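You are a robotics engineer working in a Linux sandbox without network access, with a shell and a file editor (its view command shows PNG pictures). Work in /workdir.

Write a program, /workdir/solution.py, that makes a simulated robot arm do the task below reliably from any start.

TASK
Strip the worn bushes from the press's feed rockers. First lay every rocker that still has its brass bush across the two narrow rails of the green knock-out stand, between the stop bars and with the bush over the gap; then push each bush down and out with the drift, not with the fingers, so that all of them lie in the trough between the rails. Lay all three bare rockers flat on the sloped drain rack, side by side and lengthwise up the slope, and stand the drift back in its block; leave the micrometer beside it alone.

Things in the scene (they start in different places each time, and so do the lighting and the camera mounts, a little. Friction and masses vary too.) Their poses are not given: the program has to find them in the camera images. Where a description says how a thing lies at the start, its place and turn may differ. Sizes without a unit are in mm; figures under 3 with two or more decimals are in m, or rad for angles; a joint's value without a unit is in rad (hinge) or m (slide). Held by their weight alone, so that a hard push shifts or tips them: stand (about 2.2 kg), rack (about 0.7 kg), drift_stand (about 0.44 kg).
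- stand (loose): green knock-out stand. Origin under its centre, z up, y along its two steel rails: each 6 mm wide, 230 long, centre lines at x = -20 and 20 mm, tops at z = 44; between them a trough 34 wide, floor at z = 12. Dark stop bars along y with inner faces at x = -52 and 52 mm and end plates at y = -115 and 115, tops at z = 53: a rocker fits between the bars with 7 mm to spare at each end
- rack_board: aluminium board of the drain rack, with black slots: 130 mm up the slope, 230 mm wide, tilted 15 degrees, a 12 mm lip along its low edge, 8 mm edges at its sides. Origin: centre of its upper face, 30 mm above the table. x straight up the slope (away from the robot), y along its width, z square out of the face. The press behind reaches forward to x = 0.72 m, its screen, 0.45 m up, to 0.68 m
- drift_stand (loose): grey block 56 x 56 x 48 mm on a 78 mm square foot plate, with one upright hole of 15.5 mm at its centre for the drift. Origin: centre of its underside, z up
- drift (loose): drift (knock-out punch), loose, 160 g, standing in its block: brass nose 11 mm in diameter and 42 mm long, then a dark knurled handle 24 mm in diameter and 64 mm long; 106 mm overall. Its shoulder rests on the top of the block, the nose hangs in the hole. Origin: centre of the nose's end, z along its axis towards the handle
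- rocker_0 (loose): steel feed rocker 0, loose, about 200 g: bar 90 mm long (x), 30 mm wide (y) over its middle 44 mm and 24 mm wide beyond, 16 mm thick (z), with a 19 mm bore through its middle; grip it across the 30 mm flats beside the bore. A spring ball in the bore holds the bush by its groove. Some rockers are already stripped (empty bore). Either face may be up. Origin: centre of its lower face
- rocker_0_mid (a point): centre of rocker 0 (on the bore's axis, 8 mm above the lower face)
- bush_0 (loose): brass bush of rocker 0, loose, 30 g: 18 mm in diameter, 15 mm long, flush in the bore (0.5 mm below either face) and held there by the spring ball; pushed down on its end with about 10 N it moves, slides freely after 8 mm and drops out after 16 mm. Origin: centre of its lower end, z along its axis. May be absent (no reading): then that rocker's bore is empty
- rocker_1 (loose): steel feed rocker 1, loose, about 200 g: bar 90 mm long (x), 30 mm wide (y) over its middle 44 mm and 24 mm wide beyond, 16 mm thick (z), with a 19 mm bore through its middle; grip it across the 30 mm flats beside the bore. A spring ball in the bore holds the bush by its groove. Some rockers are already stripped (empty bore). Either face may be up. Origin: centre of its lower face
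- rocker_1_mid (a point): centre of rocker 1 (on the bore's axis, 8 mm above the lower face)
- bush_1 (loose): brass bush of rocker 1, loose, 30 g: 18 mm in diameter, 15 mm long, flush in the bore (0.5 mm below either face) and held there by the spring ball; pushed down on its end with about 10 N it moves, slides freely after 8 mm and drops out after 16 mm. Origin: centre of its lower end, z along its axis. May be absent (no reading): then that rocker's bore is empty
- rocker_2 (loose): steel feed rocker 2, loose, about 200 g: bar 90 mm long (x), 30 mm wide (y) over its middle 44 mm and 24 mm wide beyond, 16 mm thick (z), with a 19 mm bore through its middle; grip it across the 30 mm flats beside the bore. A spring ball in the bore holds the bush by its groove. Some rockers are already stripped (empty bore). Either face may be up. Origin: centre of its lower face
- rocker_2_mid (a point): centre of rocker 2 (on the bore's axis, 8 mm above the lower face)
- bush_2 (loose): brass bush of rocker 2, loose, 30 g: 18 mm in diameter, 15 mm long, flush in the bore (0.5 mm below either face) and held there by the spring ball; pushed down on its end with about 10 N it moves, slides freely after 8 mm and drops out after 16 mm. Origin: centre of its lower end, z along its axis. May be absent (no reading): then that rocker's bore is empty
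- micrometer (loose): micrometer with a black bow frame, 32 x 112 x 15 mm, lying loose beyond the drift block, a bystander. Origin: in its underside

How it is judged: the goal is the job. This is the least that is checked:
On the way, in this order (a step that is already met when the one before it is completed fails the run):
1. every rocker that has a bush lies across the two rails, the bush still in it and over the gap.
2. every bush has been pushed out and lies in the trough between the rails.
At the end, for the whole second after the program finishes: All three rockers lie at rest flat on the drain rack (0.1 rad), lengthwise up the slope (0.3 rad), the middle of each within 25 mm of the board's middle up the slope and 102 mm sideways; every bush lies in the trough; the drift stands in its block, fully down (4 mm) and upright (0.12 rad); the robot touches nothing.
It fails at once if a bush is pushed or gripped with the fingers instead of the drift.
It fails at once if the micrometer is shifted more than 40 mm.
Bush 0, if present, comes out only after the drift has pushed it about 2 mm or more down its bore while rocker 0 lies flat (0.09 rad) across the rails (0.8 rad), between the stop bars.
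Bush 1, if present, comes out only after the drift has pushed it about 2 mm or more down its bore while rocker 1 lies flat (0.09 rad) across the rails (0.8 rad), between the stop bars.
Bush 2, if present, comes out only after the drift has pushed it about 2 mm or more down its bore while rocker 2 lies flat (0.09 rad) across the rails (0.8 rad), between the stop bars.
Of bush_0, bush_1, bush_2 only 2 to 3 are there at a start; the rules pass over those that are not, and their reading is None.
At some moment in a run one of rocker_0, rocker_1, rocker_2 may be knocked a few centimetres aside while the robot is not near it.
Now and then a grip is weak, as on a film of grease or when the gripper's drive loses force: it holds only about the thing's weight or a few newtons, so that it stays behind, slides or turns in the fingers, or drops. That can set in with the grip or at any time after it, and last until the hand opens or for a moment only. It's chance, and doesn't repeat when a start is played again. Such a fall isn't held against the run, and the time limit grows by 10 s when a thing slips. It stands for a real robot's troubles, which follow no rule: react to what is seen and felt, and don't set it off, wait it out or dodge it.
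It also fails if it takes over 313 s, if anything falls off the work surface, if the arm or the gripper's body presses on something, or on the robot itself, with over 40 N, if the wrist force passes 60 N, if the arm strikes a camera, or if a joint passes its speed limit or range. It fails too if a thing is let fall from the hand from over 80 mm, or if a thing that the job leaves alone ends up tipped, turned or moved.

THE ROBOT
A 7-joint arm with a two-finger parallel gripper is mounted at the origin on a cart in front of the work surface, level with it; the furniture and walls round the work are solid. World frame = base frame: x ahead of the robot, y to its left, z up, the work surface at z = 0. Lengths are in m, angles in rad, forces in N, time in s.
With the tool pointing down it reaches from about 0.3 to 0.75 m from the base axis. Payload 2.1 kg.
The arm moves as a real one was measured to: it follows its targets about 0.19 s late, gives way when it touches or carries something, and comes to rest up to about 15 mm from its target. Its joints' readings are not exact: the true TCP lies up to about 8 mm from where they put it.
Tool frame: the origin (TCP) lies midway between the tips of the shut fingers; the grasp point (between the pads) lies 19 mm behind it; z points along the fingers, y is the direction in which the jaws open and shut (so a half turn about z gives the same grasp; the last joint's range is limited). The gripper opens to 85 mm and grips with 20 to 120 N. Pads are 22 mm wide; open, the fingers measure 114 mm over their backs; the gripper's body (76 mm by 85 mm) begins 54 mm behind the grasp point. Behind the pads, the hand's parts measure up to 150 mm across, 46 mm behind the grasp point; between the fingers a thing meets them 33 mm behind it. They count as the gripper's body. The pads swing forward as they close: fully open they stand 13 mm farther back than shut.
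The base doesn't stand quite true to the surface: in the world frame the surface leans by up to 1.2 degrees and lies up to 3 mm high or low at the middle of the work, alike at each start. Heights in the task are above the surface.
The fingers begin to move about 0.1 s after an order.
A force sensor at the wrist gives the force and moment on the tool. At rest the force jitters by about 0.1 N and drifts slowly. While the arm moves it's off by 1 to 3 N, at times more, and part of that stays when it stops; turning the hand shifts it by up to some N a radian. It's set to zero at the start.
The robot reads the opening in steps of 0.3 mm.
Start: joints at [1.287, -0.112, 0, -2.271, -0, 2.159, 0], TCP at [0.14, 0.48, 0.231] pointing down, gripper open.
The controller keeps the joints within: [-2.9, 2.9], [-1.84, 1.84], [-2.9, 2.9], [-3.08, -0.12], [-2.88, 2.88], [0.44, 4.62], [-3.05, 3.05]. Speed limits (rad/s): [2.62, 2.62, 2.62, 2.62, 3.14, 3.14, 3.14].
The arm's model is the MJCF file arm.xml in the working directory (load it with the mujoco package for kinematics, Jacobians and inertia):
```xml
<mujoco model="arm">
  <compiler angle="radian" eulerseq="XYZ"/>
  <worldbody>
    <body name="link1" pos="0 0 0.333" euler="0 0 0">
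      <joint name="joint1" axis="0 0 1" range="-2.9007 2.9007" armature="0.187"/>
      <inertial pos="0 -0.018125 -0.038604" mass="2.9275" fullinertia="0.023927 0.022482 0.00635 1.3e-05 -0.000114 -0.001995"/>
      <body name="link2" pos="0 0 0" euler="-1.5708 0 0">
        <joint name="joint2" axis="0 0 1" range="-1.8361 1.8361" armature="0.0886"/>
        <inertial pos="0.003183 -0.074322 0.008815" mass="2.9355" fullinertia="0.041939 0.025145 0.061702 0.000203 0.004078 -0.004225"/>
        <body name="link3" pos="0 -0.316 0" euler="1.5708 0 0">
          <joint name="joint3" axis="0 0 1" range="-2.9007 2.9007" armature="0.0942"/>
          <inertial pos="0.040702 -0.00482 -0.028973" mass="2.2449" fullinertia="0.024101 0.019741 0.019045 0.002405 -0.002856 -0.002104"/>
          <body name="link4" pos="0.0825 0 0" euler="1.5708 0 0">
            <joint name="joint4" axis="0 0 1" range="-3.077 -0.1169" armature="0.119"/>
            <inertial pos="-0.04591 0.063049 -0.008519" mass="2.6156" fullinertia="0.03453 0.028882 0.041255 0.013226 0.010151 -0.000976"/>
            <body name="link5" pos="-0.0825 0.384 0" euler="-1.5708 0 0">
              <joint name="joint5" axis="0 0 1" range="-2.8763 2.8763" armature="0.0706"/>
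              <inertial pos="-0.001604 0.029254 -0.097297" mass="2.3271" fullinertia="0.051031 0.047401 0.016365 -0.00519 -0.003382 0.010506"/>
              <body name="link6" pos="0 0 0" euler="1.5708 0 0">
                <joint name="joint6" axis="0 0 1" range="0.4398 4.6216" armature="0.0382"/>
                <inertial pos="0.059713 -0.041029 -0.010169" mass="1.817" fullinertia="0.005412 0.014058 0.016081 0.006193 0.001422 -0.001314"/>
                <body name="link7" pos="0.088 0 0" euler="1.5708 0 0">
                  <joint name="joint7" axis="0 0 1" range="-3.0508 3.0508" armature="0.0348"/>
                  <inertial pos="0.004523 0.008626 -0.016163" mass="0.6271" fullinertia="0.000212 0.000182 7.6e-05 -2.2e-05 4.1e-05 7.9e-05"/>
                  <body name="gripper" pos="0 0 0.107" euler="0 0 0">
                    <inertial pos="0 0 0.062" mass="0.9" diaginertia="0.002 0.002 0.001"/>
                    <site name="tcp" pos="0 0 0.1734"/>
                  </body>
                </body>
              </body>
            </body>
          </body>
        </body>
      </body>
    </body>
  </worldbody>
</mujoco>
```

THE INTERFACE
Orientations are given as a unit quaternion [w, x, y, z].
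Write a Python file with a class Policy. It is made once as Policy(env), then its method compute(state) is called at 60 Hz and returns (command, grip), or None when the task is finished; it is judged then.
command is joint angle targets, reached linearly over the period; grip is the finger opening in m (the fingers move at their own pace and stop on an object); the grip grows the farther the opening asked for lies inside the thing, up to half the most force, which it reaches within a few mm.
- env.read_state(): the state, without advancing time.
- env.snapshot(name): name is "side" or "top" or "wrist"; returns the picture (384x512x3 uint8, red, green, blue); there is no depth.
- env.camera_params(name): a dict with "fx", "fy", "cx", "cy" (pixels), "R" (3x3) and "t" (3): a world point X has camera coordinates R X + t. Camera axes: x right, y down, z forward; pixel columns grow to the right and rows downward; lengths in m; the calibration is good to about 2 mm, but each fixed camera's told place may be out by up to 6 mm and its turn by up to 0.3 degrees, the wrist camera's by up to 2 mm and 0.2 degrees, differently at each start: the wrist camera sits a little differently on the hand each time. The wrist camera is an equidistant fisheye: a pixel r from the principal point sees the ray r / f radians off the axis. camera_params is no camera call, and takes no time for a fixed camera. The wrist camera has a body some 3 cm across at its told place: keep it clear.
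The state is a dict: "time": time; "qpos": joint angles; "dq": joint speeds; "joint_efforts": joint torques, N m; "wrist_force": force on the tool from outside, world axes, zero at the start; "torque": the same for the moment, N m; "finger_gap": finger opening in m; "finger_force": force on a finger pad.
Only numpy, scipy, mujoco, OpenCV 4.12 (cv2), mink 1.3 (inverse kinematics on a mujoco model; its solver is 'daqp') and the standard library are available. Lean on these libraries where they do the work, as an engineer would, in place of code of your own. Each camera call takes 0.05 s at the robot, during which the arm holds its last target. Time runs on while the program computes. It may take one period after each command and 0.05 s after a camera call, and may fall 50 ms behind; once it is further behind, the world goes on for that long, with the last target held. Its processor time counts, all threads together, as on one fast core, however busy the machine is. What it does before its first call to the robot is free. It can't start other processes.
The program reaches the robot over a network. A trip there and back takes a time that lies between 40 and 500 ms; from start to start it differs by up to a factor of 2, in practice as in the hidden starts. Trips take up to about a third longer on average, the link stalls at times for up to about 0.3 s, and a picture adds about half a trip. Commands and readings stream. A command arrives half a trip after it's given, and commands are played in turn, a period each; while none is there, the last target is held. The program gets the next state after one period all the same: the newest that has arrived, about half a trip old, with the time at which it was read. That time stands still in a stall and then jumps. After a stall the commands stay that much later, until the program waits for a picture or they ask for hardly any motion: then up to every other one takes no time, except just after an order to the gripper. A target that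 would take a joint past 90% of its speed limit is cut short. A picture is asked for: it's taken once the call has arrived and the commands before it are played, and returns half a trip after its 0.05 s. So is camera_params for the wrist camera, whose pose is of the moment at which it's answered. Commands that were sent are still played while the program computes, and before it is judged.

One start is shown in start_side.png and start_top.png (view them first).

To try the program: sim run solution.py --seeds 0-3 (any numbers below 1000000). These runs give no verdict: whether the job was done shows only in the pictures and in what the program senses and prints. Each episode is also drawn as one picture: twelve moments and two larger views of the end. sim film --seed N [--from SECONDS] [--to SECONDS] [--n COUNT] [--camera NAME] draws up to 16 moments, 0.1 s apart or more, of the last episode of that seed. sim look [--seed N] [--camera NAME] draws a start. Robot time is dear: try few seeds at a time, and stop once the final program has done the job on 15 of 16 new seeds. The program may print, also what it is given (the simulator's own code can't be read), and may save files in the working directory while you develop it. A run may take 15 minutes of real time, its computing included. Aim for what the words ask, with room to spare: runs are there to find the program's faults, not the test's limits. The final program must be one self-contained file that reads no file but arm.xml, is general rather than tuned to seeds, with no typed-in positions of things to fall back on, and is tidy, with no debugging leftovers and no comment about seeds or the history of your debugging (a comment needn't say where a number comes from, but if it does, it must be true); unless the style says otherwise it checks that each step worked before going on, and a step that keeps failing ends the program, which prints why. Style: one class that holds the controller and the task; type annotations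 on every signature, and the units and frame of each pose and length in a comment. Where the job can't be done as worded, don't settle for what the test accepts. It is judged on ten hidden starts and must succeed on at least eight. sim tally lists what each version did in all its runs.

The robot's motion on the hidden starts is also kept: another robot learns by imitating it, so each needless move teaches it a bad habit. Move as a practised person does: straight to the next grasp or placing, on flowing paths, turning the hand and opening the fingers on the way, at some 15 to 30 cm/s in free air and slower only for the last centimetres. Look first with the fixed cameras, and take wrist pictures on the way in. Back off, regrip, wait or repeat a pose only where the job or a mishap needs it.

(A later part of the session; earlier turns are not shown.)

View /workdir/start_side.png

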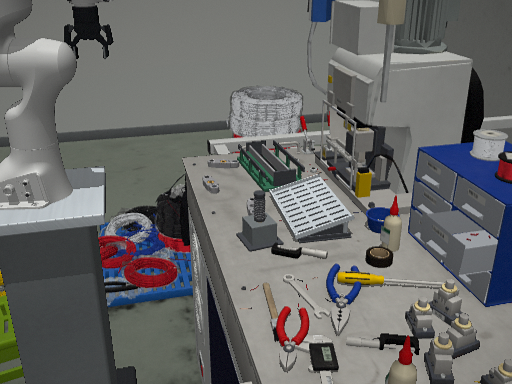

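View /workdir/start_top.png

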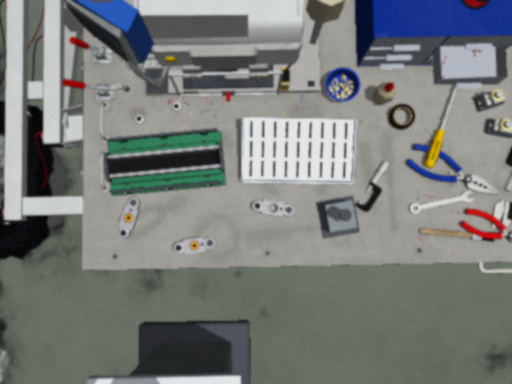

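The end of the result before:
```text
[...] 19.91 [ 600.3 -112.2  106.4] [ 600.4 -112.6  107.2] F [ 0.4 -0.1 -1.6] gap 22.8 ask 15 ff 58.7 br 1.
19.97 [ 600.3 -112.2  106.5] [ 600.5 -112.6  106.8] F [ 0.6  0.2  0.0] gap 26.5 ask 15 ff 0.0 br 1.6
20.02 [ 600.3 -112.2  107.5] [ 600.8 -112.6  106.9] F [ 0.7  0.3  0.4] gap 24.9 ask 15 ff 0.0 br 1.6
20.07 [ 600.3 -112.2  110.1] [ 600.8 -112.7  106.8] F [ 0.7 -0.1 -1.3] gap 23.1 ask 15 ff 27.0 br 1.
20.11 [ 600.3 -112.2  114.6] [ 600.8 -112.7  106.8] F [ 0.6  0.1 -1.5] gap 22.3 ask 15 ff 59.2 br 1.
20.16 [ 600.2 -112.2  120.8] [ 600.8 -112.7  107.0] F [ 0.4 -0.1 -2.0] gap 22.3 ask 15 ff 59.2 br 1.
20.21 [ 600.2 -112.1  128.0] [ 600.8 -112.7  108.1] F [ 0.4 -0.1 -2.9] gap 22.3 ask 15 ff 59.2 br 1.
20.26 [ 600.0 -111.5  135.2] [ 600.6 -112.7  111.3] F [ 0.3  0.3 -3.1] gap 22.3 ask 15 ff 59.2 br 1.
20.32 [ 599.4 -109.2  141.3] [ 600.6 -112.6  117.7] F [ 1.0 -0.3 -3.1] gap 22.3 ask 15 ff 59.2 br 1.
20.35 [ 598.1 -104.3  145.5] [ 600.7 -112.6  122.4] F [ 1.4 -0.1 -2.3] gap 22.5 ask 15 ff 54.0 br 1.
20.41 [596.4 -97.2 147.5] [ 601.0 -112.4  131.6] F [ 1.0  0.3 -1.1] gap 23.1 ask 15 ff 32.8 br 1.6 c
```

```bash
cd /workdir; export OMP_NUM_THREADS=1; PYTHONPATH=dev python - <<'E'
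from ed import *
rep('''        leave = 0.008
        if self.weakens():  # the drift would stay behind, so grip it anew while the bore holds it up
            self.drift.pose, leave = self.hand() @ self.in_hand, 0.03
            yield from self.grip(self.drift, self.grasp)
        yield from self.move(above_bore(leave), NEAR)
''','''        if self.weakens():  # the drift sinks onto the bush and would stay behind: grip it anew in the bore
            self.drift.pose = above_bore(-0.035) @ self.in_hand
            yield from self.grip(self.drift, self.grasp)
        yield from self.move(above_bore(0.008), NEAR)
''')
rep("abs(x) < 0.0078","abs(x) < 0.0073")
save()
E
awk 'length>118{print FILENAME": "FNR": "length}' solution.py | wc -l; sed -n 1,140p solution.py; sed -n '/def look(self/,/def project/p;/def count_bushes/,/def build_solids/p' solution.py
```

```bash
cd /workdir; sed -n '/def build_solids/,$p' solution.py | head -330
```

```bash
cd /workdir; sed -n '/def build_solids/,$p' solution.py | tail -n +331; awk 'length>118{print FNR": "$0}' solution.py
```

```text
10
"""Strip the bushes from the feed rockers and lay the bare rockers on the drain rack.

Lengths are in m, angles in rad, forces in N and times in s, unless a comment says mm.
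A pose is a 4x4 matrix, in the world (robot base) frame unless a comment says otherwise.
Frames, all with z up when the thing lies or stands normally:
  hand    origin at the TCP, z back along the fingers, y across the jaws, camera towards -x
  rocker  origin at its centre, x along the bar towards the grey end disc
  drift   origin in the middle of the handle, z away from the nose
  stand, rack (its board) and block as in the task description
Things are found by their edges. An edge point is a row: position (m, in the thing's frame),
tangent, cue and weight. Seen from the camera, the cue is stronger on the left of the tangent.
"""
from __future__ import annotations

import itertools
from collections import defaultdict, deque
from collections.abc import Callable, Generator, Iterable, Sequence
from types import SimpleNamespace
from typing import Any

import cv2
import mink
import mujoco
import numpy as np
from scipy.spatial.distance import cdist
from scipy.spatial.transform import Rotation

Array = np.ndarray
Vector = Sequence[float] | np.ndarray
View = SimpleNamespace              # a picture with its camera
Thing = SimpleNamespace             # a rocker, the drift or a fixture
Grasp = SimpleNamespace             # hand pose, the thing's width there and the finger opening
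Shape = Callable[[Array], Array]    # camera position in a thing's frame -> the edges it sees
Steps = Generator[None, None, Any]  # yields once per control period

MM = 1e-3
DT = 1 / 60
GREY, GREEN, BRASS, EITHER = range(4)  # edge cues; EITHER is a grey edge of unknown sign
UP = np.array([0.0, 0.0, 1.0])
HAND_TO_TOOL = np.diag([1.0, -1.0, -1.0, 1.0])

# The arm behaves as springs and dampers in the joints and at the flange, with dry friction.
JOINT_SPRING = np.diag([40.0, 30, 50, 25, 35, 25, 10])               # N m/rad
JOINT_DAMPER = np.diag([4.0, 6, 5, 5, 3, 2, 1])                      # N m s/rad
FLANGE_SPRING = np.diag([400.0, 400, 400, 15, 15, 15])               # N/m, N m/rad
FLANGE_DAMPER = np.diag([37.0, 37, 37, 2, 2, 2])                     # N s/m, N m s/rad
FRICTION = np.array([0.74, 1.02, 0.6, 0.65, 0.85, 0.7, 0.31])        # N m
TORQUE_BIAS = np.array([-0.3, -1.45, -0.3, 0.8, 0.05, 0.13, -0.07])  # N m

FAST, NEAR, SLOW, TOUCH = 0.28, 0.16, 0.07, 0.025  # m/s: free air, beside things, run-in, contact
TURN_RATES = np.array([1.6, 0.9, 0.9])             # rad/s: yaw, pitch, roll of the hand at the wrist
STILL = np.array([0.03] * 4 + [0.06, 0.06, 0.25])  # rad/s: joint speeds that do not spoil a picture
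BLEND = 22                                         # periods over which a path's corners are rounded

WORK_CENTRE, WORK_REACH = (0.53, -0.17), (0.2, 0.4)  # world x, y: the area searched from above
CLEAR_HEIGHT = 0.08           # above the table: clears the stand, the rack and rockers on them
RAIL_TOP = 0.044              # stand frame z
BLOCK_TOP = 0.048             # block frame z
RACK_HEIGHT = 0.030           # board's centre above the table
RACK_SLOPE = np.radians(15)
RACK_PITCH = 0.0245           # rack frame y, between the columns of slots
ROCKER_HALF = 0.008           # rocker frame z of its upper face
NOSE_END, SHOULDER = -0.074, -0.032  # drift frame z
BRIM = -0.0057                # fingertips' depth below a rocker's centre, when they grip just its brim
SPACING = 0.072               # stand or rack frame y, between rockers side by side
TRIES = 8                     # of any one step before the program gives up; one that worked counts half


class Policy:
    """The arm's controller, its vision and the job."""

    def __init__(self, env: Any) -> None:
        cv2.setNumThreads(1)
        self.env = env
        self.model = mujoco.MjModel.from_xml_path("arm.xml")
        self.model.opt.gravity[:] = 0  # the arm carries its own weight
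        self.data = mujoco.MjData(self.model)
        self.arm = mink.Configuration(self.model)
        self.reach_task = mink.FrameTask("tcp", "site", position_cost=1.0, orientation_cost=0.5)
        self.stiff_elbow = mink.PostureTask(self.model, cost=[0, 0, 0.05, 0, 0, 0, 0], gain=0.05)
        self.free_elbow = mink.PostureTask(self.model, cost=[0, 0, 0.005, 0, 0, 0, 0], gain=0.01)
        for task in (self.stiff_elbow, self.free_elbow):
            task.set_target(np.zeros(7))
        self.limits = [mink.ConfigurationLimit(self.model, min_distance_from_limits=0.08),
                       mink.VelocityLimit(self.model, {f"joint{n}": 1.5 if n < 5 else 2.2 for n in range(1, 8)})]
        window = np.hanning(BLEND + 2)[1:-1]
        self.window = window / window.sum()

        self.state: dict[str, Any] = {}
        self.path: deque[Array] = deque(maxlen=BLEND)  # hand waypoints: world xyz, yaw, pitch, roll
        self.planned: deque[Array] = deque(maxlen=90)  # joint angles, newest last
        self.speed = np.zeros(7)    # planned joint speeds, rad/s
        self.sliding = np.zeros(7)  # direction in which each joint last moved, -1 to 1
        self.trim = np.zeros(7)     # integral correction, N m
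        self.load = 0.0             # downward force on the hand that is to be allowed for
        self.bracing = 0.0          # the same, ramped
        self.touching = False       # contact is expected, so errors are not integrated
        self.opening = 0.085        # ordered finger opening
        self.trip = 0.1             # network round trip
        self.home = np.eye(4)       # hand pose at the start, out of the top camera's way

        self.lens: dict[str, Any] = {}
        self.mount = np.eye(4)      # pose of the hand in the wrist camera's frame
        self.first_view = View()    # from above, at the start
        self.build_edges()
        self.build_solids()

        # `seen`: a fixture's pose is from the wrist camera; a loose thing's is not in doubt. `lost`: it is useless.
        self.stand = Thing(name="stand", pose=np.eye(4), shape=self.stand_shape, seen=False)
        self.rack = Thing(name="rack", pose=np.eye(4), shape=self.rack_shape, seen=False)
        self.block = Thing(name="block", pose=np.eye(4), shape=self.block_shape, seen=False)
        self.drift = Thing(name="drift", pose=np.eye(4), shape=self.drift_shape, seen=True, lost=False,
                           weight=1.6, bush=False, grasps=self.drift_grasps(),
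                           hull=np.vstack([self.ring((0, 0, z), radius, 8, GREY)[:, :3]
                                           for z, radius in ((-74, 5.5), (-32, 12), (32, 12))]))
        grasps, hull = self.rocker_grasps(), self.lattice((-45, -15, -8), (45, 15, 8))
        self.rockers = [Thing(name=f"rocker {number}", pose=np.eye(4), shape=self.rocker_shape, seen=True,
                              lost=False, weight=2.1, grasps=grasps, hull=hull, bush=False)
                        for number in (1, 2, 3)]
        self.spare_places: list[Array] = []  # poses on the table at which the rockers lay at first
        self.stand_at_first = np.eye(4)      # its pose by the top camera

        self.held: Thing | None = None
        self.grasp = Grasp()        # with which it was taken
        self.in_hand = np.eye(4)    # its pose in the hand frame
        self.weak = False           # the grip has lost its force since it was made
        self.steps = self.job()

    def compute(self, state: dict[str, Any]) -> tuple[Array, float] | None:
        """Advance the job by one period."""
        self.state = state
        try:
            next(self.steps)
        except StopIteration as end:
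            print(end.value)
            return None
        return self.servo(), self.opening

    # ---------------------------------------------------------------- geometry

    def look(self, camera: str) -> View:
        """Take a picture; a wrist picture is taken again if the arm turns out not to have come to rest."""
        for _ in range(3):
            image = self.env.snapshot(camera)
            self.state = self.env.read_state()
            self.planned.extend([self.planned[-1]] * int((0.05 + self.trip) / DT))
            if camera != "wrist" or np.all(abs(self.state["dq"]) < STILL):
                break
        return self.develop(image, camera)

    def develop(self, image: Array, camera: str) -> View:
        """A picture's grey, green and brass cues and its camera; the hand is masked out of a wrist picture."""
        red, green, blue = cv2.split(image.astype(np.float32))
        cues = cv2.merge([(red + green + blue) / 3, 2 * (green - red) / (green + red + 30),
                          2 * (red - blue) / (red + blue + 30)])
        lens = self.lens[camera]
        view = View(cues=cues, clear=np.ones(image.shape[:2], np.uint8), fisheye=camera == "wrist",
                    focal=np.array([lens["fx"], lens["fy"]]), centre=np.array([lens["cx"], lens["cy"]]),
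                    hand=self.hand(), to_camera=np.eye(4), fixture=None)
        view.to_camera[:3, :3], view.to_camera[:3, 3] = lens["R"], lens["t"]
        if view.fisheye:
            view.to_camera = self.mount @ np.linalg.inv(view.hand)
            half = self.state["finger_gap"] / 2 / MM
            boxes = [((-2, -60, 62), (60, 60, 70))]  # mm, hand frame: the palm, then the fingers' links
            for side in (-1, 1):
                boxes += [((-12, side * (half - 1), 1), (12, side * (half + 9), 45)),
                          ((-14, side * (half + 3), 22), (14, side * (half + 18), 50)),
                          ((-19, side * (half + 8), 40), (19, side * (half + 45), 90))]
            for box in boxes:
                self.cover(view, view.hand, self.lattice(*box))
        return view

    def project(self, view: View, points: Array) -> Array:
    def count_bushes(self) -> int:
        """The number of bushes that a picture from above shows in the trough."""
        view = self.look("top")
        x, y = np.meshgrid(np.arange(-22, 23) * MM, np.arange(-120, 121) * MM)
        points = self.apply(self.stand_at_first, np.dstack([x, y, np.full_like(x, 0.025)]))
        brass = self.sample(view.cues, self.project(view, points))[..., BRASS] > 0.5
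        areas = cv2.connectedComponentsWithStats(brass.astype(np.uint8))[2][1:, cv2.CC_STAT_AREA]  # mm^2
        return int(np.ceil(areas[areas > 40] / 380).sum())

    def survey(self) -> str | None:
        """Find everything in a picture from above; returns what is missing, if anything."""
        view = self.first_view = self.look("top")
        table, askew = self.pose((*WORK_CENTRE, 0)), self.yaws(-0.36, 0.36, 0.03)
        in_plane = (0.01, 0.01, 1e-4, 1e-3, 1e-3, 0.1)

        rough, score = self.search(view, self.stand_shape, table, WORK_REACH, askew)[0]
        if score < 0.45:
            return "the stand"
        self.stand.pose, _ = self.fit([view], self.stand_shape, rough, in_plane, (3, 2))
        self.stand_at_first = self.stand.pose
        self.cover(view, self.stand.pose, self.lattice((-55, -118, 0), (55, 118, 53)))

        slope = self.pose((0, 0, RACK_HEIGHT), pitch=-RACK_SLOPE)
        rough, score = self.search(view, self.rack_shape, table, WORK_REACH, [turn @ slope for turn in askew])[0]
        if score < 0.35:
            return "the rack"
        rack, _ = self.fit([view], self.rack_shape, rough, in_plane, (2, 2))
        self.rack.pose = max((rack @ self.pose((0, column * RACK_PITCH, 0)) for column in range(-2, 3)),
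                             key=lambda pose: self.slot_contrast(view, pose))
        self.cover(view, self.rack.pose, self.lattice((-63, -113, 0), (63, 113, 0)))

        plates = self.search(view, self.plate_shape, table, WORK_REACH, self.yaws(0, np.pi / 2, 0.08), 4)
        self.block.pose, score = max((self.search(view, self.block_shape, plate, 0.008, self.yaws(-0.04, 0.04, 0.04))[0]
                                      for plate, _ in plates), key=lambda hit: hit[1])
        if score < 0.35:
            return "the drift's block"
        self.drift.pose = self.standing()
        self.cover(view, self.block.pose, self.lattice((-39, -39, 0), (39, 39, 48)))

        for pose, score in self.search(view, self.rocker_shape, self.raised(table, ROCKER_HALF), WORK_REACH,
                                       self.yaws(0, np.pi, 0.08), 12):
            if score > 0.35 and all(np.linalg.norm(pose[:2, 3] - other[:2, 3]) > 0.04 for other in self.spare_places):
                rocker = self.rockers[len(self.spare_places)]
                rocker.pose, rocker.bush = pose, self.brass_in_bore(view, pose) > 0.5
                self.spare_places.append(pose)
                if len(self.spare_places) == len(self.rockers):
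                    return None
        return "three rockers"

    def locate(self, view: View, fixture: Thing) -> bool:
        """Update a fixture's pose from a wrist picture; False if it has never been seen from close by."""
        best, plane = 0.42, self.pose(fixture.pose[:3, 3])
        attitude = np.linalg.inv(plane) @ fixture.pose
        wide = (0.035, 0.011 if fixture is self.rack else 0.035)  # the rack's slots repeat sideways
        stages = [(0.011, 0.025, 1), (wide, 0.1, 3)] if fixture.seen else [(wide, 0.025, 3), (wide, 0.1, 3)]
        for reach, turn, count in stages:
            attitudes = [yaw @ attitude for yaw in self.yaws(-turn, turn, 0.025)]
            for rough, _ in self.search(view, fixture.shape, plane, reach, attitudes, count):
                pose, match = self.fit([view], fixture.shape, rough, (0.01, 0.01, 0.01, 0.005, 0.005, 0.05))
                if match > best:
                    best, fixture.pose, view.fixture = match, pose, fixture
            if best > 0.53:
                break
        if view.fixture is self.stand and not self.stand.seen:  # the top camera is out by as much for the others
            for other in (self.rack, self.block, self.drift):
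                other.pose = self.shifted(other.pose, (self.stand.pose - self.stand_at_first)[:3, 3])
        fixture.seen |= view.fixture is fixture
        return fixture.seen

    def spot(self, view: View, thing: Thing, sought: bool = False) -> bool:
        """Update a loose thing's pose from a wrist picture.

        If it is missing although it is sought or in plain sight, it is first in doubt and next time lost.
        """
        flat = thing is not self.drift and abs(thing.pose[2, 2]) > 0.9
        plane = thing.pose if flat else self.pose(thing.pose[:3, 3])
        attitude, spread = np.linalg.inv(plane) @ thing.pose, [0.01, 0.01, 0.01, 0.01, 0.02, 0.05]
        if thing is self.drift:
            spread[3:5] = 0.1, 0.1
        elif flat and view.fixture is not None and view.fixture is self.support(thing.pose):
            local = self.lying(thing.pose, self.seat(view.fixture, 0))
            x, y, z, yaw = self.coordinates(local)[:4]
            if abs(z) < 0.006 and self.tilt(local) < 0.07:
                plane, spread[2] = self.seat(view.fixture, 0) @ self.pose((x, y, 0), yaw), 0.001
        others = [other.pose for other in self.rockers
                  if flat and other is not thing and other is not self.held and not other.lost]

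        def gap(one: Array, other: Array) -> float:
            spine = np.outer(np.linspace(-0.033, 0.033, 7), (1, 0, 0))
            return cdist(self.apply(one, spine), self.apply(other, spine)).min()

        def candidates(reach: float, turn: float, count: int) -> list[tuple[Array, float]]:
            attitudes = [yaw @ attitude for yaw in self.yaws(-turn, turn, 0.07)]
            fits = [self.fit_thing([view], thing, rough, spread)
                    for rough, _ in self.search(view, thing.shape, plane, reach, attitudes, count)]
            return [hit for hit in fits if all(gap(hit[0], other) > 0.009 for other in others)]

        # The farther from where it was expected, the better the match has to be.
        pose, match = (candidates(0.024, 0.14, 1) or [(plane, 0.0)])[0]
        local = self.lying(pose, plane)
        found = match > (0.33 if not flat else 0.42 if abs(local[1, 3]) < 0.004 and abs(local[1, 0]) < 0.06 else 0.5)
        if flat and match < 0.58:  # if a part of it matches, it can only have swung about that part
            wider = [hit for hit in candidates(0.08, 1.54, 6) if not found or gap(hit[0], pose) < 0.015]
            other = max(wider or [(plane, 0.0)], key=lambda hit: hit[1])
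            if other[1] > (0.58 if found else match):
                (pose, match), found = other, other[1] > 0.58
        in_sight, full = self.measure(view, thing.shape, thing.pose, 2)[:, 8:].sum(axis=0)
        if found:
            thing.pose, thing.seen, thing.lost = pose, True, False
            thing.bush |= flat and match > 0.5 and self.brass_in_bore(view, pose) > 0.7
        elif sought or in_sight > 0.65 * full:
            thing.pose, thing.seen, thing.lost = pose if match > 0.45 else thing.pose, False, not thing.seen
        return found

    def spot_near(self, view: View, position: Array, radius: float) -> None:
        """Update all the rockers that lie within a radius of a world position."""
        for rocker in self.rockers:
            if rocker is not self.held and np.linalg.norm(rocker.pose[:2, 3] - position[:2]) < radius:
                self.spot(view, rocker)

    def check_grip(self, view: View) -> bool:
        """Update the held thing's pose in the hand from a wrist picture, and mask the thing out."""
        thing = self.held
        loose = (0.005, 0.003, 0.005, 0.02, 0.05, 0.02)
        if self.weak:
            spread = loose
        elif thing is self.drift:
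            spread = (0.001, 0.002, 0.004, 0.005, 0.02, 1e-4) if self.tilt(self.grasp.in_hand) < 0.2 else loose
        else:
            spread = (0.003, 0.003, 0.002, 0.005, 0.003, 0.005)
        pose, match = self.fit([view], thing.shape, view.hand @ self.grasp.in_hand, spread, (7, 5, 3, 2))
        if match < 0.45:  # it has slid down between the pads or turned about them
            pads = self.pose((0, 0, 0.02 if thing is self.drift else 0.006))
            slips = [self.pose((0, 0, -slide)) @ pads @ self.pose(pitch=turn) @ np.linalg.inv(pads) @ self.grasp.in_hand
                     for slide in np.arange(0, 0.045 if thing is self.drift else 0.013, 0.006)
                     for turn in np.arange(-1.2, 1.21, 0.1)]
            rough, _ = self.search(view, thing.shape, view.hand, (0.012, 0.003), slips)[0]
            slipped = self.fit_thing([view], thing, rough, loose)
            if slipped[1] > match + 0.1:
                pose, match = slipped
        if match > 0.35:
            self.in_hand = np.linalg.inv(view.hand) @ pose
        if match > 0.5 and not self.weak:  # it is centred between the pads, so any offset is the camera's own
            self.mount = self.mount @ self.pose((0, self.in_hand[1, 3], 0))
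            self.in_hand[1, 3], view.to_camera = 0, self.mount @ np.linalg.inv(view.hand)
        self.cover(view, view.hand @ self.in_hand, thing.hull)
        return match > 0.35

    def cover_known(self, view: View) -> None:
        """Mask out the loose things whose places are known."""
        for thing in (*self.rockers, self.drift):
            if not thing.lost:
                self.cover(view, thing.pose, 0.8 * thing.hull)

    def suspects(self, view: View, thing: Thing) -> list[Array]:
        """Rough poses at which a picture from above may show a fallen thing, where it differs from the first."""
        view.to_camera = view.to_camera @ self.pose((self.stand_at_first - self.stand.pose)[:3, 3])
        change = np.log((view.cues[..., GREY] + 25) / (self.first_view.cues[..., GREY] + 25))
        change = cv2.GaussianBlur(change - np.median(change), (0, 0), 1)
        view.clear = cv2.dilate((abs(change) > 0.07).astype(np.uint8), None, iterations=3)
        self.cover_known(view)
        if thing is self.drift:
            turns, slants = self.yaws(0, 2 * np.pi, 0.08), [(pitch, 0) for pitch in (np.pi / 2, 1.1, 0.7)]
        else:
            turns, slants = self.yaws(0, np.pi, 0.08), itertools.product((0, 0.6), (0, 0.6, np.pi / 2))
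        attitudes = [turn @ self.pose(pitch=pitch, roll=roll) for pitch, roll in slants for turn in turns]
        poses: list[Array] = []
        for pose, _ in self.search(view, thing.shape, self.pose((*WORK_CENTRE, 0.03)), WORK_REACH, attitudes, 12):
            if all(np.linalg.norm(pose[:2, 3] - other[:2, 3]) > 0.035 for other in poses):
                poses.append(pose)
        return poses[:3]

    def identify(self, views: Sequence[View], thing: Thing, rough: Array, eye: Array) -> tuple[Array, float]:
        """Fit a thing, however it lies, to wrist pictures; `rough` was seen from the world position `eye`."""
        if thing is self.drift:
            axis, slants = 2, [(pitch, 0) for pitch in (1.85, np.pi / 2, 1.3, 1.05, 0.8, 0.55)]
        else:
            axis, slants = 0, itertools.product((0, -0.35, 0.35, -0.7, 0.7), (0, -0.6, 0.6, np.pi / 2))
        yaw = np.arctan2(rough[1, axis], rough[0, axis])
        turns, spread = self.yaws(yaw - 0.24, yaw + 0.24, 0.08), (0.01, 0.01, 0.01, 0.15, 0.15, 0.15)
        starts = []
        for (pitch, roll), z in itertools.product(slants, np.arange(0.012, 0.09, 0.012)):
            attitudes = [turn @ self.pose(pitch=pitch, roll=roll) for turn in turns]
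            plane = self.pose((*self.seen_at(rough[:3, 3], eye, z), z))
            pose, score = self.search(views[0], thing.shape, plane, 0.015, attitudes)[0]
            plane = self.pose(pose[:3, 3])
            score += self.search(views[1], thing.shape, plane, 0.004, [np.linalg.inv(plane) @ pose])[0][1]
            starts.append((pose, score))
        return max((self.fit_thing(views, thing, self.fit_thing(views, thing, pose, spread)[0], spread)
                    for pose, _ in sorted(starts, key=lambda start: -start[1])[:16]), key=lambda hit: hit[1])

    def find(self, thing: Thing) -> Steps:
        """Find a fallen thing: first from above, then in two wrist pictures."""
        yield from self.travel(self.home)
        above, hits = self.look("top"), []
        for rough in self.suspects(above, thing):
            views = []
            for side in (1, -1):
                yield from self.travel(self.pose((min(rough[0, 3] + 0.04, 0.62), rough[1, 3] + side * 0.04, 0.16)))
                views.append(self.look("wrist"))
                self.cover_known(views[-1])
            hits.append(self.identify(views, thing, rough, self.eye(above, np.eye(4))))
            if hits[-1][1] > 0.48:
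                break
        pose, match = max(hits, key=lambda hit: hit[1])
        if match > 0.36:
            thing.pose, thing.seen, thing.lost = pose, True, False

    # ---------------------------------------------------------------- planning

    def build_solids(self) -> None:
```

```text
    def build_solids(self) -> None:
        """A model of the things and the hand as boxes and rods, for clearances; mm, each in its own frame."""
        def box(*corners: float) -> str:
            low, high = np.reshape(corners, (2, 3)) * MM
            return '<geom type="box" pos="{} {} {}" size="{} {} {}"/>'.format(*(low + high) / 2, *abs(high - low) / 2)

        def rod(radius: float, bottom: float, top: float) -> str:
            return f'<geom type="cylinder" fromto="0 0 {bottom * MM} 0 0 {top * MM}" size="{radius * MM}"/>'

        rocker = box(-22, -15, -8, 22, 15, 8) + box(-44, -12, -8, 44, 12, 8)
        finger = box(-11, 0, 0, 11, 9, 38) + box(-12, 4, 9, 12, 15, 50) + box(-19, 8, 40, 19, 33, 70)
        solids = {
            "table": box(-1000, -1000, -50, 1000, 1000, 0),
            "press": box(720, -1000, 0, 1000, 1000, 900) + box(680, -1000, 450, 1000, 1000, 900),
            "stand": box(-57, -120, 0, 57, 120, 12) + "".join(
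                box(s * 17, -115, 12, s * 23, 115, 44) + box(s * 52, -117, 12, s * 57, 117, 53)
                + box(-32, s * 115, 12, 32, s * 121, 53) for s in (-1, 1)),
            "rack": box(-65, -115, -10, 65, 115, 0) + box(-69, -119, -4, -65, 119, 12) + "".join(
                box(-65, s * 115, -4, 65, s * 119, 8) for s in (-1, 1)),
            "block": box(-39, -39, 0, 39, 39, 7) + box(-28, -28, 0, 28, 28, 48),
            "drift": rod(5.5, -74, -32) + rod(12, -32, 32),
            "rocker 1": rocker, "rocker 2": rocker, "rocker 3": rocker, "left": finger, "right": finger,
            "hand": box(-20, -35, 52, 20, 35, 73) + box(-20, -69, 68, 20, 69, 115) + box(-38, -43, 73, 38, 43, 173)
            + rod(48, 173, 380) + box(-99, -3, 122, -38, 37, 173),
        }
        bodies = "".join(f'<body name="{name}"><freejoint name="{name}"/>{geoms}</body>' for name, geoms in solids.items())
        self.solids = mujoco.MjModel.from_xml_string(
            f'<mujoco><default><geom margin="0.006"/></default><worldbody>{bodies}</worldbody></mujoco>')
        self.layout = mujoco.MjData(self.solids)

    def put_solid(self, name: str, pose: Array) -> None:
        """Place one of the solids."""
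        place = self.layout.joint(name).qpos
        place[:3] = pose[:3, 3]
        mujoco.mju_mat2Quat(place[3:], pose[:3, :3].flatten())

    def arrange_solids(self, subject: Thing) -> None:
        """Place the solids as the things lie; if the subject lies on the table, it gives the table's height."""
        table, lowest = self.stand.pose[2, 3], self.apply(subject.pose, subject.hull)[:, 2].min()
        self.put_solid("table", self.pose((0, 0, lowest if lowest < table + 0.008 else table)))
        for thing in (self.stand, self.rack, self.block, self.drift, *self.rockers):
            away = thing is self.held or getattr(thing, "lost", False)
            self.put_solid(thing.name, self.shifted(thing.pose, (0, 0, -1 * away)))

    def clearance(self, movers: dict[str, Array]) -> float:
        """The least distance, up to 6 mm, from the named solids at the given poses to all the others."""
        before = self.layout.qpos.copy()
        for name in ("hand", "left", "right"):
            self.layout.joint(name).qpos[2] = 9
        for name, pose in movers.items():
            self.put_solid(name, pose)
        mujoco.mj_kinematics(self.solids, self.layout)
        mujoco.mj_collision(self.solids, self.layout)
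        self.layout.qpos[:] = before
        moving = np.isin(self.solids.geom_bodyid[self.layout.contact.geom], [self.solids.body(name).id for name in movers])
        return float(self.layout.contact.dist[moving[:, 0] != moving[:, 1]].min(initial=0.006))

    def hand_solids(self, hand: Array, opening: float) -> dict[str, Array]:
        """Poses of the hand's solids."""
        left, right = (self.shifted(hand, side * opening / 2 * hand[:3, 1]) for side in (1, -1))
        return {"hand": hand, "left": left, "right": right * (-1, -1, 1, 1)}

    def reachable(self, goal: Array) -> bool:
        """Whether the arm can follow a straight path from its last waypoint to a hand pose."""
        start, end = self.path[-1], self.coordinates(goal)
        if self.tilt(goal) < 0.3 and abs(end[3]) < 1.8:
            return True
        arm, step = mink.Configuration(self.model, self.arm.q), max(self.duration(start, end, FAST), 0.8) / 24
        for waypoint in np.linspace(start, end, 24):
            self.follow(arm, waypoint, step)
            error = np.linalg.norm(self.reach_task.compute_error(arm))
            if error > 0.05:
                return False
        return bool(error < 0.003)

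    def grasp_table(self, rows: list[tuple[Array, Vector, float, float, float, float]]) -> SimpleNamespace:
        """Grasps from rows of the hand's turn and a point on its axis (both in the thing's frame),
        the fingertips' depth beyond that point, the thing's width, the opening and the drawback."""
        turns, points, depths, widths, openings, drawbacks = map(np.array, zip(*rows))
        turns[:, :3, 3] = points - depths[:, None] * turns[:, :3, 2]
        return SimpleNamespace(hands=turns, depths=depths, widths=widths, openings=openings, drawbacks=drawbacks)

    def rocker_grasps(self) -> SimpleNamespace:
        """All the ways to grip a rocker."""
        rows = []
        for roll, lean, flip, play in itertools.product(np.arange(4) * np.pi / 2, np.arange(-3, 4) * 0.3,
                                                        (0, np.pi), (0.016, 0.008)):
            if round(np.cos(roll)):  # across the flats or across an end
                places = [(x, 0.030 if abs(x) < 0.03 else 0.024, depth)
                          for depth in (0.0045, 0.0015, -0.0015, BRIM) if depth != BRIM or lean == 0
                          for x in (0, -0.01, 0.01, -0.018, 0.018, -0.025, 0.025, -0.035, 0.035)]
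            else:                    # across the faces, well clear of the bush
                places = [(x, 0.016, depth) for depth in (0.002, -0.003) for x in (-0.03, 0.03) if abs(lean) < 0.4]
            turn = self.pose(roll=roll) @ self.pose(pitch=lean) @ self.pose(yaw=flip)
            rows += [(turn, (x, 0, 0), depth, width, width + play,
                      25 * abs(x) + 80 * (0.0045 - depth) + 0.5 * (depth == BRIM) + 1.5 * abs(lean) - 25 * play)
                     for x, width, depth in places]
        return self.grasp_table(rows)

    def drift_grasps(self) -> SimpleNamespace:
        """All the ways to grip the drift's handle; with a positive lean it hides the nose from the camera."""
        rows = []
        for spin, lean in itertools.product(np.arange(24) * np.pi / 12, np.arange(-6, 7) * 0.2):
            turn = self.pose(yaw=spin, pitch=lean)
            rows += [(turn, (0, 0, z), depth, 0.024, 0.024 + play,
                      20 * abs(z) + 30 * (0.015 - depth) + 1.2 * abs(lean) + 1.5 * (lean > 0.1) - 20 * play)
                     for z in (0, 0.015, -0.015) for depth in (0.015, 0.008, 0.004) for play in (0.022, 0.008)]
        return self.grasp_table(rows)

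    def plan_grasp(self, thing: Thing, hovering: bool) -> Grasp | None:
        """The plainest grasp that the hand can come down to freely; if it hovers there already, as it is turned."""
        self.arrange_solids(thing)
        hands = thing.pose @ thing.grasps.hands
        turn = np.arccos(np.clip(hands[:, :3, 0] @ self.stand.pose[:3, 0], -1, 1))
        cost = thing.grasps.drawbacks + 0.1 * turn + 2 * (1 - hands[:, 2, 2])
        if hovering:
            cost += 1.5 * (np.einsum("nij,ij->n", hands[:, :3, :3], self.waypoint()[:3, :3]) < 1 + 2 * np.cos(0.29))
        if thing is self.drift:  # level jaws roll it least
            cost += abs(hands[:, 2, 1])
        for index in np.argsort(cost):
            hand, width, opening = hands[index], thing.grasps.widths[index], thing.grasps.openings[index]
            way = [(0, width + 0.0025), (0, opening), (0.015, opening), (0.035, opening), (0.06, opening)]
            if (hand[2, 2] > np.cos(0.85)
                    and all(self.clearance(self.hand_solids(self.raised(hand, height), gap)) > 0.001
                            for height, gap in way) and self.reachable(hand)):
                return Grasp(hand=hand, width=width, opening=opening, depth=thing.grasps.depths[index])
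        return None

    def seat(self, fixture: Thing, y: float) -> Array:
        """The pose in which a rocker is to lie at a y of the stand or the rack."""
        x, z = (0, RAIL_TOP) if fixture is self.stand else (-0.012, 0)
        return fixture.pose @ self.pose((x, y, z + ROCKER_HALF))

    def seats(self, fixture: Thing, near: Array) -> list[Array]:
        """Poses for a rocker on the stand or the rack: the three regular ones first, then by nearness."""
        y_near = self.apply(np.linalg.inv(fixture.pose), near)[1]
        numbers = sorted(range(-13, 14), key=lambda n: (n % 10 != 0, abs(n / 10 * SPACING - y_near)))
        return [self.seat(fixture, n / 10 * SPACING) for n in numbers]

    def plan_placing(self, targets: Iterable[Array]) -> Grasp | None:
        """The hand's pose and opening to leave the held rocker at the first of the poses that has room."""
        self.arrange_solids(self.held)
        targets = list(targets)
        for (play, room), target in itertools.product(((0.016, 0.003), (0.008, 0.0005)), targets):
            hand = max((flip @ np.linalg.inv(self.in_hand) for flip in self.flips(target)),
                       key=lambda hand: 3 * hand[2, 2] + hand[:3, 0] @ self.stand.pose[:3, 0])
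            lifted = self.shifted(hand, 0.0035 * target[:3, 2])
            solids = self.hand_solids(lifted, self.grasp.width + play) | {self.held.name: lifted @ self.in_hand}
            if self.tilt(hand) < 0.85 and self.clearance(solids) > room and self.reachable(hand):
                return Grasp(hand=hand, opening=self.grasp.width + play, target=target)
        return None

    def spare_poses(self) -> list[Array]:
        """Poses in which the held rocker could be left on the table: level, or else as near to it as may be."""
        poses, table = [], self.stand.pose[2, 3]
        for slant, place in itertools.product((0, 0.3, 0.6, 0.8), self.spare_places):
            for yaw, (pitch, roll) in itertools.product((0, np.pi / 2), {(slant, 0), (-slant, 0), (0, slant), (0, -slant)}):
                pose = self.pose((min(place[0, 3], self.stand.pose[0, 3] - 0.13), place[1, 3], 0), yaw, pitch, roll)
                poses.append(self.shifted(pose, (0, 0, table - self.apply(pose, self.held.hull)[:, 2].min())))
        return poses

    def plan_slide(self, rocker: Thing) -> Array:
        """The world offset by which to slide a rocker to have room to grip it; on a fixture, only sideways."""
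        fixture, pose = self.support(rocker.pose), self.lying(rocker.pose, np.eye(4))
        if fixture is None:
            directions = [turn[:3, 0] for turn in self.yaws(0, 5.8, np.pi / 6)]
        else:
            directions = [fixture.pose[:3, 1], -fixture.pose[:3, 1]]
        self.arrange_solids(rocker)
        self.put_solid(rocker.name, self.pose((0, 0, -1)))

        def merit(offset: Array) -> float:
            room = self.clearance(self.hand_solids(self.shifted(pose, offset), 0.052))
            squeeze = min(self.clearance({rocker.name: self.raised(self.shifted(pose, share * offset), 0.004)})
                          for share in (0.4, 0.7, 1))
            return room + 2 * squeeze - 0.05 * np.linalg.norm(offset)

        return max((distance * direction for distance in (0.012, 0.02, 0.03, 0.045) for direction in directions), key=merit)

    # ---------------------------------------------------------------- the state of the job

    def support(self, pose: Array) -> Thing | None:
        """The stand or the rack if a pose is over it, else None for the table."""
        for fixture in (self.stand, self.rack):
            if np.all(abs(self.apply(np.linalg.inv(fixture.pose), pose[:3, 3])[:2]) < (0.06, 0.115)):
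                return fixture
        return None

    def standing(self) -> Array:
        """Pose of the drift when it is fully down in its block, facing as the stand does."""
        yaw = self.coordinates(self.stand.pose)[3] - self.coordinates(self.block.pose)[3]
        return self.block.pose @ self.pose((0, 0, BLOCK_TOP - SHOULDER), yaw)

    def in_block(self) -> bool:
        """Whether the drift's pose is that of standing in its block."""
        local = np.linalg.inv(self.standing()) @ self.drift.pose
        return bool(not self.drift.lost and np.linalg.norm(local[:3, 3]) < 0.009 and self.tilt(local) < 0.2)

    def in_place(self, rocker: Thing) -> bool:
        """Whether a rocker lies as it should for now: on the rails if it has a bush, else on the rack."""
        if rocker.lost or not rocker.seen or rocker is self.held:
            return False
        local = self.lying(rocker.pose, self.seat(self.stand if rocker.bush else self.rack, 0))
        x, y, z, yaw = self.coordinates(local)[:4]
        along = abs(x) < 0.0073 and abs(yaw) < 0.5 if rocker.bush else -0.013 < x < 0.032 and abs(yaw) < 0.2
        return bool(along and abs(y) < 0.103 and abs(z) < 0.005 and self.tilt(local) < 0.07)

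    def note_drop(self) -> None:
        """Note where the thing that has slipped out of the hand is likely to be."""
        thing, self.held, self.load, self.touching = self.held, None, 0.0, False
        thing.seen, falling = False, self.hand() @ self.in_hand
        if np.linalg.norm(falling[:2, 3] - thing.pose[:2, 3]) < 0.03:
            return
        if thing is self.drift:
            thing.pose = self.standing()
            thing.lost = np.linalg.norm(falling[:2, 3] - thing.pose[:2, 3]) > 0.02
            if thing.lost:  # keep clear of it as if it stood on the stand
                thing.pose = self.pose((*falling[:2, 3], RAIL_TOP - NOSE_END))
            return
        fixture = self.support(falling)
        frame = self.raised(self.stand.pose, ROCKER_HALF) if fixture is None else self.seat(fixture, 0)
        x, y, _, yaw = self.coordinates(self.lying(falling, frame))[:4]
        thing.pose = frame @ self.pose((x, y, 0), yaw)

    # ---------------------------------------------------------------- steps; each returns its trouble, if any

    def pick(self, thing: Thing) -> Steps:
        """Look at a rocker or the drift from close by and, unless it is fine where it is, grip it."""
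        if thing.lost:
            yield from self.find(thing)
            if thing.lost:
                return "it is nowhere to be found"
            if thing is self.drift and self.in_block():
                thing.pose = self.standing()
        grasp = self.plan_grasp(thing, False) or Grasp(hand=self.pose(thing.pose[:3, 3]), opening=0.046)
        top = self.apply(thing.pose, thing.hull)[:, 2].max()
        height = max(self.stand.pose[2, 3] + CLEAR_HEIGHT, top + 0.025) - grasp.hand[2, 3]
        hover = self.raised(grasp.hand, height / grasp.hand[2, 2])
        self.opening = grasp.opening
        yield from self.travel(hover)

        view = self.look("wrist")
        if thing is self.drift and self.in_block():
            self.locate(view, self.block)
            thing.pose, thing.seen = self.standing(), True
            thing.lost = self.search(view, self.head_shape, self.block.pose, 0.004, [np.eye(4)])[0][1] < 0.35
        else:
            if (fixture := self.support(thing.pose)) is not None:
                self.locate(view, fixture)
            self.spot(view, thing, sought=True)
            for other in self.rockers:
                if other is not thing and np.linalg.norm(other.pose[:2, 3] - thing.pose[:2, 3]) < 0.12:
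                    self.spot(view, other)
        if thing.lost or not thing.seen:
            return "it is not where it was"
        if self.next_step()[1] is not thing and (self.in_block() if thing is self.drift else self.in_place(thing)):
            return None

        grasp = self.plan_grasp(thing, True)
        if grasp is None:
            if thing is not self.drift and abs(thing.pose[2, 2]) > 0.93:
                yield from self.slide(thing)
            return "there was no room for the fingers"
        if not self.poised(grasp.hand, grasp.hand[:3, 2]):
            return "it has moved"
        self.opening = grasp.opening
        if grasp.depth == BRIM:
            yield from self.feel_brim(thing, grasp)
        if not (yield from self.lower(grasp.hand)):
            return "the fingers met something"
        if not (yield from self.grip(thing, grasp)):
            yield from self.release(grasp.opening)
            return "the fingers got no firm hold"
        return None

    def slide(self, rocker: Thing) -> Steps:
        """Press the fingertips on a rocker's two ends, clear of its bore, and slide it to a free place."""
        offset = self.plan_slide(rocker)
        hand = max((flip @ self.pose((0, 0, ROCKER_HALF - 0.004), np.pi / 2) for flip in self.flips(rocker.pose)),
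                   key=lambda hand: 9 * hand[2, 2] + hand[0, 0])
        self.opening = 0.056
        yield from self.travel(self.raised(hand, 0.045))
        self.touching = True
        height = yield from self.touch_down(hand, hand[:3, 2], 0.015)
        self.load = -9.0
        yield from self.rest(15)
        yield from self.move(self.shifted(self.raised(hand, height), 1.15 * offset), 0.05)
        yield from self.rest()
        self.load = 0.0
        yield from self.rest(12)
        self.touching = False
        rocker.pose, rocker.seen = self.shifted(rocker.pose, offset), False

    def feel_brim(self, rocker: Thing, grasp: Grasp) -> Steps:
        """Touch a rocker's upper face with the fingertips, and correct its pose and a grasp of its brim by that."""
        self.opening = grasp.width - 0.006
        face = self.raised(grasp.hand, ROCKER_HALF + BRIM)
        error = yield from self.touch_down(face, face[:3, 2], 0.014)
        rocker.pose = self.shifted(rocker.pose, error * face[:3, 2])
        grasp.hand = self.raised(grasp.hand, error - 0.0013)
        yield from self.move(self.raised(face, error + 0.003), SLOW)
        self.opening = grasp.opening
        yield from self.rest(2 * BLEND)

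    def lay(self, rocker: Thing) -> Steps:
        """Lay the held rocker on the stand if it has its bush, else on the rack."""
        if self.weak and np.linalg.norm(self.hand()[:2, 3] - self.grasp.hand[:2, 3]) < 0.025:
            yield from self.move(self.shifted(self.grasp.hand, 0.03 * UP), NEAR)
            yield from self.rest()
            yield from self.touch_down(self.grasp.hand, UP, 0.02)
            yield from self.release(self.grasp.opening)
            return "put it back for a better grip"
        fixture = self.stand if rocker.bush else self.rack
        placing = self.plan_placing(self.seats(fixture, rocker.pose[:3, 3]))
        if placing is not None:
            rise = (0.04 if rocker.bush else 0.055) * placing.target[:3, 2]
            if not (yield from self.travel(self.shifted(placing.hand, rise), self.weakens)):
                return "the grip is weak"
            view = self.look("wrist")
            known = self.check_grip(view)
            if not self.locate(view, fixture):
                return f"the {fixture.name} is not to be seen"
            self.spot_near(view, fixture.pose[:3, 3], 0.12)
            if any(not other.seen and self.support(other.pose) is fixture for other in self.rockers):
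                # The held rocker may hide where that one has gone.
                y = self.apply(np.linalg.inv(fixture.pose), placing.target[:3, 3])[1]
                yield from self.travel(self.shifted(self.waypoint(), fixture.pose[:3, :3] @ (0.04, -np.sign(y) * 0.06, 0.02)))
                view = self.look("wrist")
                self.cover(view, view.hand @ self.in_hand, rocker.hull)
                self.locate(view, fixture)
```

```text
                self.spot_near(view, fixture.pose[:3, 3], 0.12)
            placing = self.plan_placing(self.seats(fixture, placing.target[:3, 3])) if known else None
        aside = placing is None
        if aside:
            placing = self.plan_placing(self.spare_poses())
            if placing is None:
                return "there is nowhere to put it"
        up = UP if aside else placing.target[:3, 2]
        if aside or not self.poised(placing.hand, up):
            yield from self.travel(self.shifted(placing.hand, 0.045 * up))
        height = yield from self.touch_down(placing.hand, up, 0.04 if aside else 0.014)
        yield from self.release(placing.opening)
        if aside or abs(height) > 0.006:
            rocker.seen = False
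            return "laid it aside for now" if aside else "it did not land as expected"
        rocker.pose = placing.target
        return None

    def aim(self, frame: Array, position: Vector, yaw: float = 0.0) -> Array:
        """Hand pose that holds the drift along a frame's z, the nose's end at a position in that frame."""
        return frame @ self.pose(np.add(position, (0, 0, -NOSE_END)), yaw) @ np.linalg.inv(self.in_hand)

    def punch(self, rocker: Thing) -> Steps:
        """Push a seated rocker's bush out with the held drift."""
        def above_bore(height: float, aside: float = 0.0) -> Array:
            centre = self.apply(np.linalg.inv(self.stand.pose), rocker.pose[:3, 3])
            return self.aim(self.stand.pose, centre + (0, aside, ROCKER_HALF + height))

        # Look from a little to one side, where the nose does not hide the rocker.
        side = np.sign((self.path[-1][:3] - rocker.pose[:3, 3]) @ self.stand.pose[:3, 1])
        if not (yield from self.travel(above_bore(0.028, side * 0.022), self.weakens)):
            return "the grip is weak"
        view = self.look("wrist")
        self.check_grip(view)
        self.locate(view, self.stand)
        self.spot_near(view, self.stand.pose[:3, 3], 0.12)
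        if not all(self.in_place(other) for other in self.rockers if other.bush):
            return "a rocker has left its seat"
        if not self.fit_to_punch():
            return "the drift has shifted in the fingers"

        # A bush that resists bends the soft arm, so the stroke may have to be ordered deeper.
        jammed, bore = self.resistance(UP, 25), above_bore(0)
        yield from self.move(above_bore(0.014), NEAR)
        yield from self.move(bore, SLOW, jammed)
        self.touching = True
        yield from self.move(above_bore(-0.018), 0.045, jammed)
        yield from self.rest(int((0.45 + self.trip) / DT), lambda: self.height_above(bore, UP) < -0.012)
        yield from self.move(above_bore(-0.05), TOUCH, lambda: jammed() or self.height_above(bore, UP) < -0.012)
        rocker.bush = self.height_above(bore, UP) > -0.012
        if self.weakens():  # the drift sinks onto the bush and would stay behind: grip it anew in the bore
            self.drift.pose = above_bore(-0.035) @ self.in_hand
            yield from self.grip(self.drift, self.grasp)
        yield from self.move(above_bore(0.008), NEAR)
        self.touching = False
        return "the bush did not give way" if rocker.bush else None

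    def fit_to_punch(self) -> bool:
        """Whether the drift sits firmly and straight in the hand."""
        return not self.weak and self.tilt(self.in_hand) < 0.2 and self.in_hand[2, 3] > -0.005

    def return_drift(self) -> Steps:
        """Stand the held drift in its block, tilting the hand if the drift sits askew in it."""
        def above_hole(height: float, aside: Vector = (0, 0)) -> Array:
            return self.aim(self.standing(), (*aside, SHOULDER + height), yaw)

        self.arrange_solids(self.drift)
        turn = self.path[-1][3] if self.tilt(self.in_hand) > 0.2 else 0.0
        for yaw in sorted(np.arange(-8, 8) * np.pi / 8, key=lambda yaw: abs(yaw - turn)):
            if (all(self.clearance(self.hand_solids(above_hole(height), 0.046)) > 0.003 for height in (-0.042, 0.03))
                    and self.reachable(above_hole(0.033))):
                break
        else:
            return "the hand cannot hold it upright over the block"
        yield from self.travel(above_hole(0.033, (0.012, 0)))
        view = self.look("wrist")
        self.check_grip(view)
        self.locate(view, self.block)

        # If the nose lands beside the hole, feel for it in two rings.
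        yield from self.move(above_hole(0.016), NEAR)
        rings = np.vstack([np.zeros(8), self.ring((0, 0, 0), 3.8, 6, GREY), self.ring((0, 0, 0), 7, 10, GREY)])
        for number, aside in enumerate(rings[:, :2]):
            bottom = above_hole(NOSE_END - SHOULDER, aside)
            height = yield from self.touch_down(bottom, UP, 0.048 if number else 0.055)
            if height < 0.027:
                yield from self.release(0.046)
                self.drift.pose, self.drift.seen = self.standing(), abs(height) < 0.006
                return None
            yield from self.move(self.shifted(bottom, (height + 0.008) * UP), SLOW)
            yield from self.rest()
        return "it missed the hole"

    def inspect(self) -> Steps:
        """Draw the hand back from the rack and check the rockers on it."""
        y = np.clip(self.apply(np.linalg.inv(self.rack.pose), self.path[-1][:3])[1], -SPACING, SPACING)
        yield from self.travel(self.raised(self.seat(self.rack, y), 0.08))
        view = self.look("wrist")
        self.locate(view, self.rack)
        for rocker in self.rockers:
            self.spot(view, rocker, sought=True)
        return None if all(map(self.in_place, self.rockers)) else "a rocker is out of place"

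    # ---------------------------------------------------------------- the job

    def next_step(self) -> tuple[str, Thing | None]:
        """The first thing that is still to be done, and to what."""
        def nearest(rockers: list[Thing]) -> Thing:
            return min(rockers, key=lambda rocker: np.linalg.norm(rocker.pose[:3, 3] - self.path[-1][:3]))

        astray = [rocker for rocker in self.rockers if not self.in_place(rocker)]
        bushed = [rocker for rocker in self.rockers if rocker.bush]
        unseated = [rocker for rocker in astray if rocker.bush]
        if self.held is self.drift:
            if bushed and not unseated and self.fit_to_punch():
                return "punch", nearest(bushed)
            return "return", self.drift
        if self.held is not None:
            return "lay", self.held
        if not (self.drift.seen and self.in_block()) or (bushed and not unseated):
            return "pick", self.drift
        if not astray:
            return "inspect", None
        # A rocker that is out of place where the others are to go is put right first.
        due, fixture = (unseated, self.stand) if bushed else (astray, self.rack)
        in_the_way = [rocker for rocker in due if rocker.lost or self.support(rocker.pose) is fixture]
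        return "pick", nearest(in_the_way or due)

    def watch(self, step: Steps) -> Steps:
        """Carry out a step, but break it off if the fingers shut on the place of the held thing."""
        while self.held is None or self.state["finger_gap"] > self.grasp.width - 0.007:
            try:
                next(step)
            except StopIteration as end:
                return end.value
            yield
        self.note_drop()
        return "it slipped out"

    def job(self) -> Steps:
        """Always do the first thing that is still to be done; returns how the job ended."""
        self.home = self.hand()
        self.arm.update(self.state["qpos"])
        self.planned.extend([self.arm.q] * self.planned.maxlen)
        self.path.extend([self.coordinates(self.home)] * BLEND)
        asked = self.state["time"]
        self.lens = {camera: self.env.camera_params(camera) for camera in ("top", "wrist")}
        self.mount[:3, :3], self.mount[:3, 3] = self.lens["wrist"]["R"], self.lens["wrist"]["t"]
        self.mount = self.mount @ self.home
        self.trip = float(np.clip(self.env.read_state()["time"] - asked, 0.07, 0.6))
        if missing := self.survey():
            return f"Stopped: cannot find {missing}."

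        bushes = sum(rocker.bush for rocker in self.rockers)
        steps = {"pick": self.pick, "lay": self.lay, "punch": self.punch,
                 "return": lambda _: self.return_drift(), "inspect": lambda _: self.inspect()}
        attempts: dict[str, float] = defaultdict(float)
        while True:
            verb, thing = self.next_step()
            name = verb if thing is None else f"{verb} {thing.name}"
            trouble = yield from self.watch(steps[verb](thing))
            attempts[name] += 1 if trouble else 0.5
            if trouble:
                print(f"{self.state['time']:.1f} s, {name}: {trouble}")
            elif verb == "inspect":
                if (count := self.count_bushes()) < bushes:
                    return f"Stopped: all is put away, but only {count} of {bushes} bushes are to be seen in the trough."
                return "Done: the bushes are in the trough, the rockers on the rack and the drift in its block."
            if attempts[name] > TRIES:
                return f"Stopped: '{name}' keeps failing ({trouble or 'it does not last'})."
470:         return self.turned(np.vstack([self.rocker_face if facing else self.rocker_tips, self.rocker_rim, far_rim]), over)
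666:                 change = np.linalg.solve(jacobian.T * robust @ jacobian + np.eye(6), jacobian.T * robust @ shift - moved)
728:         self.block.pose, score = max((self.search(view, self.block_shape, plate, 0.008, self.yaws(-0.04, 0.04, 0.04))[0]
829:             slips = [self.pose((0, 0, -slide)) @ pads @ self.pose(pitch=turn) @ np.linalg.inv(pads) @ self.grasp.in_hand
931:         bodies = "".join(f'<body name="{name}"><freejoint name="{name}"/>{geoms}</body>' for name, geoms in solids.items())
960:         moving = np.isin(self.solids.geom_bodyid[self.layout.contact.geom], [self.solids.body(name).id for name in movers])
1062:             for yaw, (pitch, roll) in itertools.product((0, np.pi / 2), {(slant, 0), (-slant, 0), (0, slant), (0, -slant)}):
1083:         return max((distance * direction for distance in (0.012, 0.02, 0.03, 0.045) for direction in directions), key=merit)
1232:                 yield from self.travel(self.shifted(self.waypoint(), fixture.pose[:3, :3] @ (0.04, -np.sign(y) * 0.06, 0.02)))
1402:                     return f"Stopped: all is put away, but only {count} of {bushes} bushes are to be seen in the trough."
```

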